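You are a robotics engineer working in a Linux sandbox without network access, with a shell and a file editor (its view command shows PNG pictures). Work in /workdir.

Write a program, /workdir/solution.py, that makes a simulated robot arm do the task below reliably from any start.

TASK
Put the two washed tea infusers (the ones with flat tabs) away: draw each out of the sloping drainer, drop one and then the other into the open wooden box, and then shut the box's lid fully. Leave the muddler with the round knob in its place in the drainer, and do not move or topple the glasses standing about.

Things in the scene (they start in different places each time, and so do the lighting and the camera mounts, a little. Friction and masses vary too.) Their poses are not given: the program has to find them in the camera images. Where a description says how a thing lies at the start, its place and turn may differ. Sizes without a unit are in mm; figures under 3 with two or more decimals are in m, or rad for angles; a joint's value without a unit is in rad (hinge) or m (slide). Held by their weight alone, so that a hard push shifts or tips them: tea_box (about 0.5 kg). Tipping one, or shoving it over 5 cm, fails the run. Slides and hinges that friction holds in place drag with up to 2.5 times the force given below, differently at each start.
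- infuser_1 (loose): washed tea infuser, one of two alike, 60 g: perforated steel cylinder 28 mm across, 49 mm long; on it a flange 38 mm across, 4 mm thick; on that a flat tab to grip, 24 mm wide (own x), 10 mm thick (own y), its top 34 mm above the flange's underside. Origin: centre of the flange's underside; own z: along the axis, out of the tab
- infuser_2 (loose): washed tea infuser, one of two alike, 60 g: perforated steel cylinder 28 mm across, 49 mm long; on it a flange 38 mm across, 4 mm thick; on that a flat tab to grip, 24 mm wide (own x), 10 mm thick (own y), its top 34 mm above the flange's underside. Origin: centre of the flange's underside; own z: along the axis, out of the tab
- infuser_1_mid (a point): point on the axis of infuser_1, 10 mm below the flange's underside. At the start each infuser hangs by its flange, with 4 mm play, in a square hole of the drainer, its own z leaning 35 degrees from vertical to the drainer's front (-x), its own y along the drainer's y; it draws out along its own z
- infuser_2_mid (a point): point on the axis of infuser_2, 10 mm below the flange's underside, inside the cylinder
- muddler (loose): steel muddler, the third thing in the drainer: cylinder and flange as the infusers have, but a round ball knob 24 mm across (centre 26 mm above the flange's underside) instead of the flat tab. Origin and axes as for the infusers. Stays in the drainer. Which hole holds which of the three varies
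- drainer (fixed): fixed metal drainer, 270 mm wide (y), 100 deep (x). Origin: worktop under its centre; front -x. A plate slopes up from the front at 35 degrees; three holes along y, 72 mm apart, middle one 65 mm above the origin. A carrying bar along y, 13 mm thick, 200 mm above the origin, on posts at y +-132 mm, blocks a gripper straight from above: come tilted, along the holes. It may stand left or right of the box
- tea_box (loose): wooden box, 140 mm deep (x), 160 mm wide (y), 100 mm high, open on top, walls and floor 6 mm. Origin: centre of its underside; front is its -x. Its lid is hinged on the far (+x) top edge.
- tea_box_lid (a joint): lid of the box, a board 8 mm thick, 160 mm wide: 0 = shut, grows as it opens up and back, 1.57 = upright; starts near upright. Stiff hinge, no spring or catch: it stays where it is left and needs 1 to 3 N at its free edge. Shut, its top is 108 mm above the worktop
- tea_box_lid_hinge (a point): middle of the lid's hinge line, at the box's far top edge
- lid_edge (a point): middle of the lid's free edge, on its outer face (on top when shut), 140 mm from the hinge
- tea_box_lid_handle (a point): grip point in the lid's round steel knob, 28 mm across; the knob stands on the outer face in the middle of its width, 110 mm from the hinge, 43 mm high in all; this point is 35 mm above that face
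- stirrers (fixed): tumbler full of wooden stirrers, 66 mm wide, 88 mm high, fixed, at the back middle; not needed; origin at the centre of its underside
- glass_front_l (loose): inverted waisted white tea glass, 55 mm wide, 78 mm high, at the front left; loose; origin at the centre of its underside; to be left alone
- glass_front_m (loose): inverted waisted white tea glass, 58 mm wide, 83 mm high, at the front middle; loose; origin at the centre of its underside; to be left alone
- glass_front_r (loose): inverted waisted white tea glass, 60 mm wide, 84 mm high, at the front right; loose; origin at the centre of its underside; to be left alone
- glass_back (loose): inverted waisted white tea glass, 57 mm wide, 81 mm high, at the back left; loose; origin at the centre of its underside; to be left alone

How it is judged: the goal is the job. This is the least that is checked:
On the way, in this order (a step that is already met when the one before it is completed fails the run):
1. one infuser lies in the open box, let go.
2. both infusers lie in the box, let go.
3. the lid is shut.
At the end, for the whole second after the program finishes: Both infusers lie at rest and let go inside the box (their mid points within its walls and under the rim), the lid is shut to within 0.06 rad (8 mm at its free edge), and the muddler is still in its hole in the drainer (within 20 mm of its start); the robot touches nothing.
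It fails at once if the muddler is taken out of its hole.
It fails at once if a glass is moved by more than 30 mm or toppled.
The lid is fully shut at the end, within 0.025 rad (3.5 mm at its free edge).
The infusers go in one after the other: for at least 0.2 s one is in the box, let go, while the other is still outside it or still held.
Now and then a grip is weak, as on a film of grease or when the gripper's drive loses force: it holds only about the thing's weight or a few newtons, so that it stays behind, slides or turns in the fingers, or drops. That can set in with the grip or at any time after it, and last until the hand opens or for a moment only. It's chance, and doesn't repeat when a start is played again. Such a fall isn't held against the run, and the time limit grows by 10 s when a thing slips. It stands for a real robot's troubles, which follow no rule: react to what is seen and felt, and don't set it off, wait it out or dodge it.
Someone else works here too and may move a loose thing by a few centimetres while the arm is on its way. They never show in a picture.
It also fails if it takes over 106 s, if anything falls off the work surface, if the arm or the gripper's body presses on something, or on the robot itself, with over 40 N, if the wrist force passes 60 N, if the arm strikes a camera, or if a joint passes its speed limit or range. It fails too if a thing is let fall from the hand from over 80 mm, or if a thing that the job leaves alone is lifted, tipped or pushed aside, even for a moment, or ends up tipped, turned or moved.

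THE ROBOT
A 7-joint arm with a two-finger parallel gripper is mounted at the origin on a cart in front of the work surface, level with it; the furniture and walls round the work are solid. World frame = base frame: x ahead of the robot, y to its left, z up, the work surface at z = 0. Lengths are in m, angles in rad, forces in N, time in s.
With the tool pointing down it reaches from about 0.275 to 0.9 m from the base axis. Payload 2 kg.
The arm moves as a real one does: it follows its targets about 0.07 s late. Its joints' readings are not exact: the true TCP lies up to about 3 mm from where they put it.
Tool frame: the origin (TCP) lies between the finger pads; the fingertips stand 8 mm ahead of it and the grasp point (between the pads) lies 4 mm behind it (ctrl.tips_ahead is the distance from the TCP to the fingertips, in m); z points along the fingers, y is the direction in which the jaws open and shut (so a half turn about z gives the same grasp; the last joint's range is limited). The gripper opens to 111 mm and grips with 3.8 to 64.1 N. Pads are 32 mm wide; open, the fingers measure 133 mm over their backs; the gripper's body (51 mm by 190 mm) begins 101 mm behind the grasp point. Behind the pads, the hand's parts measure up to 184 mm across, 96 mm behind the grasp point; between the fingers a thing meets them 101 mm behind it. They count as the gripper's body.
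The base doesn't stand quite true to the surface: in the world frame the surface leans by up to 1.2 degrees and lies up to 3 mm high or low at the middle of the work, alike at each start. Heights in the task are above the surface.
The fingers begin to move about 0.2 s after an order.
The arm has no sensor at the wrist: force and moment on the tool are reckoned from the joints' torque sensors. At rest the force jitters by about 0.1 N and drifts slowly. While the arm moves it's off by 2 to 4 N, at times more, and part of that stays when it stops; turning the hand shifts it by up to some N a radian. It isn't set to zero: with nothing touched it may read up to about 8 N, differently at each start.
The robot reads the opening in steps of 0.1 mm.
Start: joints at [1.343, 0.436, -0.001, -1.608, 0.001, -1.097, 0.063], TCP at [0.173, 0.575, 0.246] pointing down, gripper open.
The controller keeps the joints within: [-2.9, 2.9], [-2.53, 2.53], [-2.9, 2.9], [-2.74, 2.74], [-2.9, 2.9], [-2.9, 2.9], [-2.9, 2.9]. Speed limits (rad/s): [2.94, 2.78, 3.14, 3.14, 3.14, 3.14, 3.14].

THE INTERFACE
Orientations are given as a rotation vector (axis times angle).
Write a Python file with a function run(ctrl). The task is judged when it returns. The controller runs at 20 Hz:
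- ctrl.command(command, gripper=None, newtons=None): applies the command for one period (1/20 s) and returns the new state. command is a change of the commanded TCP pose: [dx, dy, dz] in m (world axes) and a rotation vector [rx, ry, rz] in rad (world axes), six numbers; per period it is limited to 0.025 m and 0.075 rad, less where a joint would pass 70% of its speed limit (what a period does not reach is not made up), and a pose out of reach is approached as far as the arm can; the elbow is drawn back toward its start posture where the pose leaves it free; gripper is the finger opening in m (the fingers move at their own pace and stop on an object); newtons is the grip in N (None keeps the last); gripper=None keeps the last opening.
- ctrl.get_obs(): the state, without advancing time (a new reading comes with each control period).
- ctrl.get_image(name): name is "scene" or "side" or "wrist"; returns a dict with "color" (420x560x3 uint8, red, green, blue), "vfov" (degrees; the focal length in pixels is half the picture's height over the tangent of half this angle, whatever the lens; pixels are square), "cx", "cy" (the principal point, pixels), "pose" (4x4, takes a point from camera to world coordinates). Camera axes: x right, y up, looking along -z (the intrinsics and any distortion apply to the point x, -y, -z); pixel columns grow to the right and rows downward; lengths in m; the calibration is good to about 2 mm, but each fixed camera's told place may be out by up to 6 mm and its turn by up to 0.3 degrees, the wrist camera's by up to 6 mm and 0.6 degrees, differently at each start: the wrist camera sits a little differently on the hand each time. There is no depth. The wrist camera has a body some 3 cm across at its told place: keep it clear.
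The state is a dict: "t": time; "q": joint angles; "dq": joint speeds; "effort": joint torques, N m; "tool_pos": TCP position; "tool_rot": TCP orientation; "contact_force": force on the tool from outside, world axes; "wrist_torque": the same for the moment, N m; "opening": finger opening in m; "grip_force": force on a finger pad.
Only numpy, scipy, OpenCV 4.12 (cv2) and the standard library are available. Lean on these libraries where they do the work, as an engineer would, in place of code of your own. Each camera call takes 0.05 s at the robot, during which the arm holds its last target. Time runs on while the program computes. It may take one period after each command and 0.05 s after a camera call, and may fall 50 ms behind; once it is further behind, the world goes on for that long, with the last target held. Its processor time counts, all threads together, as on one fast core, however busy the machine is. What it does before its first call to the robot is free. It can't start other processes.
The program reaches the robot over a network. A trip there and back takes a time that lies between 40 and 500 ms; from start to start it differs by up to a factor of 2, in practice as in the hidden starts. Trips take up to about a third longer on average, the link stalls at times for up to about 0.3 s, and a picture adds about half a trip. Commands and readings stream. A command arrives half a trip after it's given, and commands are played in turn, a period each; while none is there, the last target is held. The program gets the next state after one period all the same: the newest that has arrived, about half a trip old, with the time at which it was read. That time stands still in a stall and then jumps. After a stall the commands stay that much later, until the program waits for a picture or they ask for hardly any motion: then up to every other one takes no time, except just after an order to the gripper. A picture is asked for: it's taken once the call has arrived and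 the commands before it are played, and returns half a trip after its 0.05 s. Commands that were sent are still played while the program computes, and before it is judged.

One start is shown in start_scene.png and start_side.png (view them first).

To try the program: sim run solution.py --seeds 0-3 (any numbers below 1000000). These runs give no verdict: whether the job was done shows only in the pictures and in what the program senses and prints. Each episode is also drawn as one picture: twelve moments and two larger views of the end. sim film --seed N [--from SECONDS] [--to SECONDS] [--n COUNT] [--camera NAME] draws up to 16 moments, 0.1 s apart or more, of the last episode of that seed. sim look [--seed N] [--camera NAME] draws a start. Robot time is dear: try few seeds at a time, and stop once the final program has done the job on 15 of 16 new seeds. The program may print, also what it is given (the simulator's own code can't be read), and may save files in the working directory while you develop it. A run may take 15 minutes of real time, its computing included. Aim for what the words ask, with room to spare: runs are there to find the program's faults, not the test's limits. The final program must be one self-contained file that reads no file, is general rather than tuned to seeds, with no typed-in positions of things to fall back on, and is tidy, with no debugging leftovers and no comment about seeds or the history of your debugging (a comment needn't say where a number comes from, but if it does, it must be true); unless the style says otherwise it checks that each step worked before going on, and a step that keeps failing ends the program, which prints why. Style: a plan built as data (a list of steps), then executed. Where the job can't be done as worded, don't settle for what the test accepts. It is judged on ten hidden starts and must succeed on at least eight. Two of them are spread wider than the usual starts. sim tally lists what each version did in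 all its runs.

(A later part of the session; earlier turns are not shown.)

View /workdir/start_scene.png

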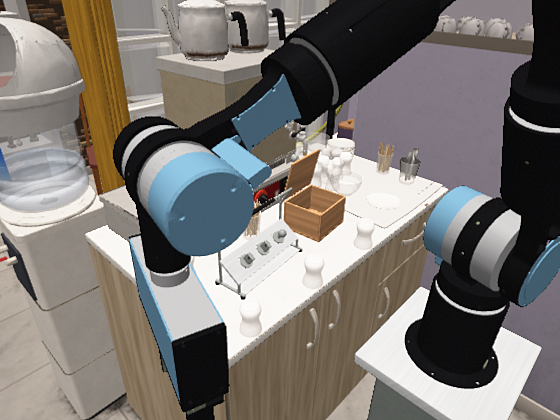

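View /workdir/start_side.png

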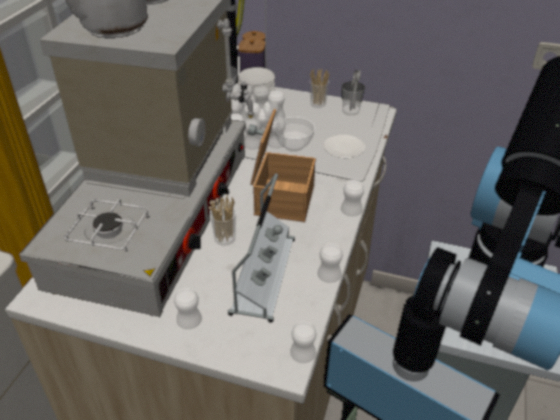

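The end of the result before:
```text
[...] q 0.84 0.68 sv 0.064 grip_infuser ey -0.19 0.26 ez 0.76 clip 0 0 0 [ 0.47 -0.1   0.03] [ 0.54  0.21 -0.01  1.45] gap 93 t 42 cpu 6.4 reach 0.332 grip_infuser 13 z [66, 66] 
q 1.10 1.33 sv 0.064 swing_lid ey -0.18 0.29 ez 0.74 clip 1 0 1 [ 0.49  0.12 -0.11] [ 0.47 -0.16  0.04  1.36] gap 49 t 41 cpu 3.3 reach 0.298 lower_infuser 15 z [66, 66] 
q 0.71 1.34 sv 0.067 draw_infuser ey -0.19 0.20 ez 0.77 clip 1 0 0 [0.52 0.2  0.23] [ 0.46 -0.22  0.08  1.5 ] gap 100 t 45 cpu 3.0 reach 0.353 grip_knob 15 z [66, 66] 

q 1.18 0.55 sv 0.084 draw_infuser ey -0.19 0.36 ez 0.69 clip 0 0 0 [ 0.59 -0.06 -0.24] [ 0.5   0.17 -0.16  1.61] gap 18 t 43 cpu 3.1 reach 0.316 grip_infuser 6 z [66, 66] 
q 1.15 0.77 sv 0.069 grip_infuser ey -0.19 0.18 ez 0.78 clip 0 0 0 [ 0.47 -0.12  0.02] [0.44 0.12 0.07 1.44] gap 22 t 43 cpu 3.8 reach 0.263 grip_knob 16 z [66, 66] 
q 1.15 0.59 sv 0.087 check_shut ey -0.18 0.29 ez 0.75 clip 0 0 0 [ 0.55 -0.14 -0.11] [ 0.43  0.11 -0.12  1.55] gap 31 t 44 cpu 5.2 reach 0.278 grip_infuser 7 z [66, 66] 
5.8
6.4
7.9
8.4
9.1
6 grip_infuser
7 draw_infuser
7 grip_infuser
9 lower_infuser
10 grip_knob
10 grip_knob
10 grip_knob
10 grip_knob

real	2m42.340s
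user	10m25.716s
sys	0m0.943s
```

```bash
cd /workdir && wc -l solution.py && sed -n 1,420p solution.py
```

```bash
cd /workdir && sed -n 420,820p solution.py
```

```bash
cd /workdir && sed -n '820,$p' solution.py; cat dev/wrap.py; sim tally
```

```text
1331 solution.py
"""Put the two tea infusers into the wooden box and shut its lid.

Everything is measured with the wrist camera. Its mount is first calibrated against the fingers in
its own picture; the drainer, the box and the infusers are then located by fitting their outlines
to the edges in the pictures. The job is a list of steps (build_plan) that run() executes.
Lengths are in m, angles in rad, forces in N.
"""
import itertools
from collections import Counter, namedtuple
from functools import cached_property, lru_cache

import cv2
import numpy as np
from scipy.optimize import differential_evolution, least_squares, minimize

cv2.setNumThreads(1)


class Failure(Exception):
    """A step did not work; the message says why."""


# ---------------------------------------------------------------- frames

X, Y, Z = np.eye(3)


def frame(pos=(0, 0, 0), rotvec=(0, 0, 0)):
    pose = np.eye(4)
    pose[:3, :3] = cv2.Rodrigues(np.array(rotvec, float))[0]
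    pose[:3, 3] = pos
    return pose


def apply(pose, points):
    return np.asarray(points) @ pose[:3, :3].T + pose[:3, 3]


def unapply(pose, points):
    return (np.asarray(points) - pose[:3, 3]) @ pose[:3, :3]


def unit(v):
    return v / np.maximum(np.linalg.norm(v, axis=-1, keepdims=True), 1e-12)


def shifted(pose, offset):
    return frame(offset) @ pose


def change(a, b):
    """The shift and the rotation vector, in world axes, that take pose a to pose b."""
    return np.append(b[:3, 3] - a[:3, 3], cv2.Rodrigues(b[:3, :3] @ a[:3, :3].T)[0])


def between(a, b, share):
    step = change(a, b) * share
    pose = frame(rotvec=step[3:]) @ a
    pose[:3, 3] = a[:3, 3] + step[:3]
    return pose


def standing(p):
    """Frame of a thing on the worktop from (x, y, z, roll, pitch, yaw)."""
    return frame(p[:3], (p[3], p[4], 0)) @ frame(rotvec=p[5] * Z)


def hand_pose(pos, tilt, yaw=0.0):
    """Tool pose pointing down, the camera on the far side, the fingers leaning ahead by tilt."""
    return frame(pos, yaw * Z) @ frame(rotvec=-tilt * Y) @ frame(rotvec=np.pi * X)


# ---------------------------------------------------------------- shapes
# A block is an axis-aligned (low corner, high corner) in its part's frame; a solid is (pose, block).

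SLOPE = np.radians(35)
HOLES = [frame((0, y, 0.065), -SLOPE * Y) for y in (0.072, 0.0, -0.072)]
SEAT = frame((-0.002, 0, 0))                 # a thing hangs against the low side of its hole
PLATE = ((-0.041, -0.135, -0.003), (0.041, 0.135, 0.0))
HEADS = ((-0.021, -0.091, 0.0), (0.019, 0.091, 0.038))
BAR_Z, BAR_END, BAR_RADIUS = 0.200, 0.132, 0.004
SLEEVE_END, SLEEVE_RADIUS = 0.0505, 0.0065   # the dark grip in the middle of the bar
KNEE_X, KNEE_Z = 0.035, 0.140                # where the posts bend toward the bar
BAR = ((-0.0085, -BAR_END, BAR_Z - SLEEVE_RADIUS), (0.0085, BAR_END, BAR_Z + SLEEVE_RADIUS))

CUP_RADIUS, CUP_LENGTH = 0.014, 0.049
FLANGE_RADIUS, FLANGE_TOP = 0.019, 0.004
CUP = ((-CUP_RADIUS, -CUP_RADIUS, -CUP_LENGTH), (CUP_RADIUS, CUP_RADIUS, 0.0))
FLANGE = ((-FLANGE_RADIUS, -FLANGE_RADIUS, 0.0), (FLANGE_RADIUS, FLANGE_RADIUS, FLANGE_TOP))
TAB = ((-0.012, -0.005, FLANGE_TOP), (0.012, 0.005, 0.034))
BALL_Z, BALL_RADIUS = 0.026, 0.012

BOX = ((-0.070, -0.080, 0.0), (0.070, 0.080, 0.100))
CAVITY = ((-0.064, -0.074, 0.006), (0.064, 0.074, 0.100))
MOUTH = ((-0.062, -0.072, 0.100), (0.062, 0.072, 0.100))
FLOOR = ((-0.070, -0.080, 0.0), (0.070, 0.080, 0.006))
WALLS = [((-0.070, -0.080, 0), (-0.064, 0.080, 0.1)), ((0.064, -0.080, 0), (0.070, 0.080, 0.1)),
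         ((-0.070, -0.080, 0), (0.070, -0.074, 0.1)), ((-0.070, 0.074, 0), (0.070, 0.080, 0.1))]
HINGE = np.array([0.070, 0.0, 0.100])
LID = ((-0.140, -0.0795, 0.0007), (-0.001, 0.0795, 0.008))
KNOB, KNOB_RADIUS = np.array([-0.110, 0.0, 0.043]), 0.0137   # grip point in the lid's frame
KNOB_BLOCK = ((-0.124, -0.014, 0.008), (-0.096, 0.014, 0.051))

OPEN = 0.111
WRIST = ((-0.040, -0.040, -0.300), (0.040, 0.040, -0.180))
CAMERA = ((0.050, -0.030, -0.210), (0.090, 0.012, -0.170))


def corners(block):
    return np.array(list(itertools.product(*zip(*block))), float)


def lid_frame(angle):
    return frame(HINGE, angle * Y)


def handle_solids(pose):
    """The drainer's bar and posts."""
    solids, lean = [(pose, BAR)], np.arctan2(KNEE_X, BAR_Z - KNEE_Z)
    for y in (-BAR_END, BAR_END):
        solids += [(pose @ frame((KNEE_X, y, 0)), ((-0.004, -0.004, 0), (0.012, 0.004, KNEE_Z))),
                   (pose @ frame((KNEE_X, y, KNEE_Z), -lean * Y), ((-0.004, -0.004, 0), (0.004, 0.004, 0.070)))]
    return solids


def drainer_solids(pose):
    base = ((-0.050, -0.137, 0.0), (0.050, 0.137, 0.035))
    return [(pose @ HOLES[1], PLATE), (pose @ HOLES[1], HEADS), (pose, base)] + handle_solids(pose)


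def box_solids(p):
    box, lid = BOX_MODEL.frames(p)
    return [(box, wall) for wall in WALLS] + [(lid, LID), (lid, KNOB_BLOCK)]


def infuser_solids(pose):
    return [] if pose is None else [(pose, block) for block in (CUP, FLANGE, TAB)]


def gripper_solids(opening):
    """Body, finger rail and fingers, in the tool frame."""
    half = round(opening, 3) / 2
    return [(np.eye(4), block) for block in (((-0.026, -0.095, -0.180), (0.026, 0.095, -0.105)),
                                             ((-0.017, -half - 0.038, -0.105), (0.017, half + 0.038, -0.086)),
                                             ((-0.016, half, -0.100), (0.016, half + 0.012, 0.008)),
                                             ((-0.016, -half - 0.012, -0.100), (0.016, -half, 0.008)))]


def hand_solids(opening, held=None):
    """Gripper, wrist, camera and load, in the tool frame."""
    return gripper_solids(opening) + [(np.eye(4), WRIST), (np.eye(4), CAMERA)] + infuser_solids(held)


# ---------------------------------------------------------------- outlines
# An outline is an array of rows (point, direction of the edge through it).

def line(a, b, count):
    a, b = np.array(a, float), np.array(b, float)
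    points = a + np.outer((np.arange(count) + 0.5) / count, b - a)
    return np.hstack([points, np.tile(unit(b - a), (count, 1))])


def ring(centre, axis, radius, count):
    u = unit(np.cross(axis, X if abs(axis[0]) < 0.9 else Y))
    v = np.cross(axis, u)
    a = np.linspace(0, 2 * np.pi, count, endpoint=False)[:, None]
    return np.hstack([centre + radius * (u * np.cos(a) + v * np.sin(a)), v * np.cos(a) - u * np.sin(a)])


def rim(centre, outward, radius, count, eye):
    """The visible part of the edge round a cylinder's end."""
    edge = ring(centre, outward, radius, count)
    sight = eye - edge[:, :3]
    return edge[(sight @ outward > 0) | (np.sum(sight * (edge[:, :3] - centre), axis=1) > 0)]


def rod(a, b, radius, count, eye):
    """The two sides of a cylinder's silhouette."""
    a, b = np.array(a, float), np.array(b, float)
    side = radius * unit(np.cross(b - a, eye - a))
    return np.vstack([line(a + s * side, b + s * side, count) for s in (-1, 1)])


@lru_cache(maxsize=None)
def block_edges(block, spacing):
    ends = itertools.combinations(np.unique(corners(block), axis=0), 2)
    return np.vstack([line(a, b, max(1, round(np.linalg.norm(a - b) / spacing)))
                      for a, b in ends if np.sum(a != b) == 1])


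def behind(points, eye, block):
    """Which points the block hides from the eye."""
    ray = points - eye
    ray = np.where(np.abs(ray) < 1e-9, 1e-9, ray)
    t0, t1 = (np.add(block[0], 3e-4) - eye) / ray, (np.subtract(block[1], 3e-4) - eye) / ray
    enter, leave = np.minimum(t0, t1).max(1), np.maximum(t0, t1).min(1)
    return (enter < leave) & (enter < 1) & (leave > 0)


def in_sight(outline, eye, blocks, pose=np.eye(4)):
    """The part of an outline that the blocks, placed at pose, do not hide."""
    points, eye = unapply(pose, outline[:, :3]), unapply(pose, eye)
    return outline[~np.any([behind(points, eye, block) for block in blocks], axis=0)]


def placed(pose, outline):
    return np.hstack([apply(pose, outline[:, :3]), outline[:, 3:] @ pose[:3, :3].T])


# ---------------------------------------------------------------- pictures

def edge_weight(contrast):
    return contrast ** 2 / (contrast ** 2 + 5.0 ** 2)


def grown(mask, size):
    return cv2.dilate(mask.astype(np.uint8), np.ones((size, size), np.uint8)) > 0


def without_specks(mask, size):
    return cv2.morphologyEx(mask.astype(np.uint8), cv2.MORPH_OPEN, np.ones((size, size), np.uint8))


def largest_blobs(mask, count):
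    _, _, stats, centres = cv2.connectedComponentsWithStats(mask)
    return centres[1:][np.argsort(-stats[1:, cv2.CC_STAT_AREA])[:count]]


def gradient(image):
    return cv2.magnitude(cv2.Sobel(image, -1, 1, 0), cv2.Sobel(image, -1, 0, 1)) / 8


class View:
    """One picture with its camera model; `blind` marks the pixels that the solids `hand` cover."""

    def __init__(self, shot, pose, hand=()):
        self.color = cv2.GaussianBlur(shot["color"].astype(np.float32), (0, 0), 0.7)
        self.rows, self.cols = self.color.shape[:2]
        self.focal = self.rows / 2 / np.tan(np.radians(shot["vfov"]) / 2)
        self.centre = np.array([shot["cx"], shot["cy"]])
        self.pose, self.eye = pose, pose[:3, 3]
        self.blind = grown(self.silhouette(hand), 5)

    def project(self, points):
        c = unapply(self.pose, points)
        return self.centre + self.focal * c[..., :2] * (1, -1) / np.maximum(-c[..., 2:], 5e-3)

    def on_level(self, pixels, z):
        """Where the pixels' rays meet the height z."""
        slopes = (pixels - self.centre) * (1, -1) / self.focal
        rays = slopes @ self.pose[:3, :2].T - self.pose[:3, 2]
        return self.eye + rays * (z - self.eye[2]) / rays[..., 2:]

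    def silhouette(self, solids, scale=1.0):
        canvas = np.zeros((round(self.rows * scale), round(self.cols * scale)), np.uint8)
        for pose, block in solids:
            pixels = np.round(self.project(apply(pose, corners(block))) * scale * 16).astype(np.int32)
            cv2.fillConvexPoly(canvas, cv2.convexHull(pixels), 1, shift=4)
        return canvas > 0

    @staticmethod
    def sample(image, pixels):
        pixels = pixels.astype(np.float32)
        return cv2.remap(image, pixels[..., 0], pixels[..., 1], cv2.INTER_LINEAR, borderMode=cv2.BORDER_REPLICATE)

    def sees(self, points):
        pixels = self.project(points)
        inside = np.all((pixels > 3) & (pixels < (self.cols - 4, self.rows - 4)), axis=-1)
        u, v = np.moveaxis(np.where(inside[..., None], pixels, 0).astype(int), -1, 0)
        return inside & ~self.blind[v, u]

    def profiles(self, outline, reach, step):
        """Per outline point: its pixel, the direction across it, and the contrast met along that direction."""
        pixels = self.project(outline[:, :3])
        along = unit(self.project(outline[:, :3] + 1e-3 * outline[:, 3:]) - pixels)
        across = along[:, ::-1] * (1, -1)
        offsets = np.arange(-reach - 0.5, reach + 0.51, step)
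        track = pixels[:, None] + offsets[:, None] * across[:, None]
        colors = sum(self.sample(self.color, track + k * along[:, None]) for k in (-1, 0, 1)) / 3
        lag = round(1 / step)
        return pixels, across, np.linalg.norm(colors[:, lag:] - colors[:, :-lag], axis=2)

    def edges_near(self, outline, reach):
        """Per outline point: the edge found within reach pixels, the search direction and the contrast."""
        pixels, across, slope = self.profiles(outline, reach + 0.25, 0.25)
        slope = slope[:, 1:-1] * ((slope[:, 1:-1] >= slope[:, 2:]) & (slope[:, 1:-1] >= slope[:, :-2]))
        offsets = np.linspace(-reach, reach, slope.shape[1])
        best = np.argmax(np.sqrt(slope) * np.exp(-0.7 * (offsets / reach) ** 2), axis=1)
        return pixels + across * offsets[best, None], across, slope[np.arange(len(best)), best]

    def support(self, outline, reach=1.0):
        """Share, 0 to 1, of the visible outline that lies on edges in the picture."""
        outline = outline[self.sees(outline[:, :3])]
        return edge_weight(self.edges_near(outline, reach)[2]).mean() if len(outline) > 5 else 0.0

    @cached_property
    def white(self):
        """The colour of the white worktop in this light."""
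        seen = self.color[::4, ::4][~self.blind[::4, ::4]]
        return np.median(seen[seen[:, 2] >= np.percentile(seen[:, 2], 80)], axis=0)

    @cached_property
    def wood(self):
        """Per pixel, how much it has the colour of wood: from -1 (not at all) to 1, and 0 where blind."""
        r, g, b = np.moveaxis(self.color / self.white, 2, 0)
        warmth = (r - b) / (r + g + b + 0.05) * ((g - b > 0.2 * (r - b)) & (r > g))
        return np.where(self.blind, 0, np.clip((warmth - 0.07) / 0.05, -1, 1)).astype(np.float32)


# ---------------------------------------------------------------- model fitting
# For parameters p a model gives its parts' frames, and each part's outline as seen from an eye.

def world_outline(model, p, eye):
    return np.vstack([placed(*part) for part in zip(model.frames(p), model.outlines(p, eye))])


def seen_outlines(model, p, view):
    return [outline[view.sees(apply(pose, outline[:, :3]))]
            for pose, outline in zip(model.frames(p), model.outlines(p, view.eye))]


def assemble(model, p, outlines):
    return np.vstack([placed(*part) for part in zip(model.frames(p), outlines)])


def search(model, view, guess, spread, reach=24):
    """Parameters within guess +- spread that lay the outline on the most edges."""
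    outlines = seen_outlines(model, guess, view)
    if sum(map(len, outlines)) < 20:
        return guess
    pixels, across, slope = view.profiles(assemble(model, guess, outlines), reach, 0.5)
    gain = cv2.GaussianBlur(np.sqrt(np.minimum(slope, 25)), (7, 1), 1.5)
    nudged = [view.project(assemble(model, guess + 0.01 * d, outlines)[:, :3]) for d in np.diag(spread)]
    motion = np.sum((nudged - pixels) * across, axis=2).T / 0.01
    rows = np.arange(len(pixels))[:, None]

    def cost(shares):
        columns = np.clip(2 * (motion @ shares + reach) + 0.5, 0, gain.shape[1] - 1).astype(int)
        return 0.02 * np.sum(shares ** 2, axis=0) - gain[rows, columns].mean(0)

    best = differential_evolution(cost, [(-1, 1)] * len(guess), strategy="randtobest1bin", popsize=20, maxiter=45,
                                  tol=0, recombination=0.9, x0=np.zeros(len(guess)), vectorized=True,
                                  updating="deferred", polish=False, rng=np.random.default_rng(0))
    return guess + best.x * spread


def fit(model, view, guess, mean, sigma, reaches):
    """Pull the outline onto the nearest edges, given a prior (mean, sigma); returns (p, support)."""
    p = np.array(guess, float)
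    for reach in reaches:
        outlines = seen_outlines(model, p, view)
        if sum(map(len, outlines)) < 6:
            return p, 0.0
        found, across, contrast = view.edges_near(assemble(model, p, outlines), reach)
        scale = 0.25 * reach + 0.2

        def residuals(q):
            miss = np.sum((view.project(assemble(model, q, outlines)[:, :3]) - found) * across, axis=1)
            robust = np.sign(miss) * scale * np.sqrt(np.log1p((miss / scale) ** 2))
            return np.append(robust * edge_weight(contrast), (q - mean) / sigma)

        p = least_squares(residuals, p, x_scale=np.minimum(sigma, 0.01), method="lm", max_nfev=4 * (len(p) + 1)).x
    return p, view.support(world_outline(model, p, view.eye))


def best_of(results, enough=np.inf):
    """The (candidate, quality) of highest quality; stops looking at one that is good enough."""
    best = None, -np.inf
    for result in results:
        best = max(best, result, key=lambda entry: entry[1])
        if best[1] >= enough:
            break
    return best


# ---------------------------------------------------------------- the hand in its own camera

class HandModel:
    """Edges of the fully open hand, seen from the camera; p is the error of the told camera mount."""

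    def __init__(self, told):
        self.told = told
        lines = [((0.0256, -0.018, -0.1147), (0.0256, 0.010, -0.1147), 10),          # body
                 ((0.0259, -0.035, -0.1223), (0.0259, 0.020, -0.1223), 12),
                 ((0.011, -0.0556, 0.0055), (-0.011, -0.0556, 0.0055), 6),           # the smooth pad
                 ((-0.0153, -0.0556, 0.0), (-0.0153, -0.0556, -0.020), 6)]
        for s in (-1, 1):
            lines += [((0.0155, s * 0.0643, 0.003), (0.0155, s * 0.0662, -0.070), 10),   # finger's back
                      ((0.0155, s * 0.0595, 0.0044), (0.0155, s * 0.064, 0.0044), 4),    # fingertip
                      ((0.0146, s * 0.0581, 0.0), (0.0146, s * 0.0581, -0.048), 8),      # pad against finger
                      ((0.012, s * 0.0581, -0.0541), (0.002, s * 0.0581, -0.0541), 6)]
        self.outline = np.vstack([line(*entry) for entry in lines])

    def mount(self, p):
        pose = frame(rotvec=p[3:]) @ self.told
        pose[:3, 3] = self.told[:3, 3] + p[:3]
        return pose

    def frames(self, p):
        return [np.linalg.inv(self.mount(p))]

    def outlines(self, p, eye):
        return [self.outline]


def calibrate_mount(shot, told):
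    """The wrist camera's true pose on the hand, from where the hand shows in its picture."""
    model, view = HandModel(told), View(shot, np.eye(4))
    contrast = cv2.GaussianBlur(gradient(np.sqrt(view.color.sum(2))), (0, 0), 1.2)
    shifts = np.mgrid[-0.008:0.0081:0.0005, -0.008:0.0081:0.001, -0.006:0.0061:0.002].reshape(3, -1).T
    pixels = view.project(unapply(told, model.outline[None, :, :3] - shifts[:, None]))
    ranking = np.argsort(-np.sqrt(view.sample(contrast, pixels)).mean(1))
    sigma = np.repeat([0.005, 0.008], 3)
    p, support = best_of(fit(model, view, np.append(shifts[k], np.zeros(3)), np.zeros(6), sigma, (4, 2, 1.5))
                         for k in ranking[:12:3])
    if support < 0.7:
        raise Failure("the fingers were not recognised in the wrist picture")
    return model.mount(p)
```

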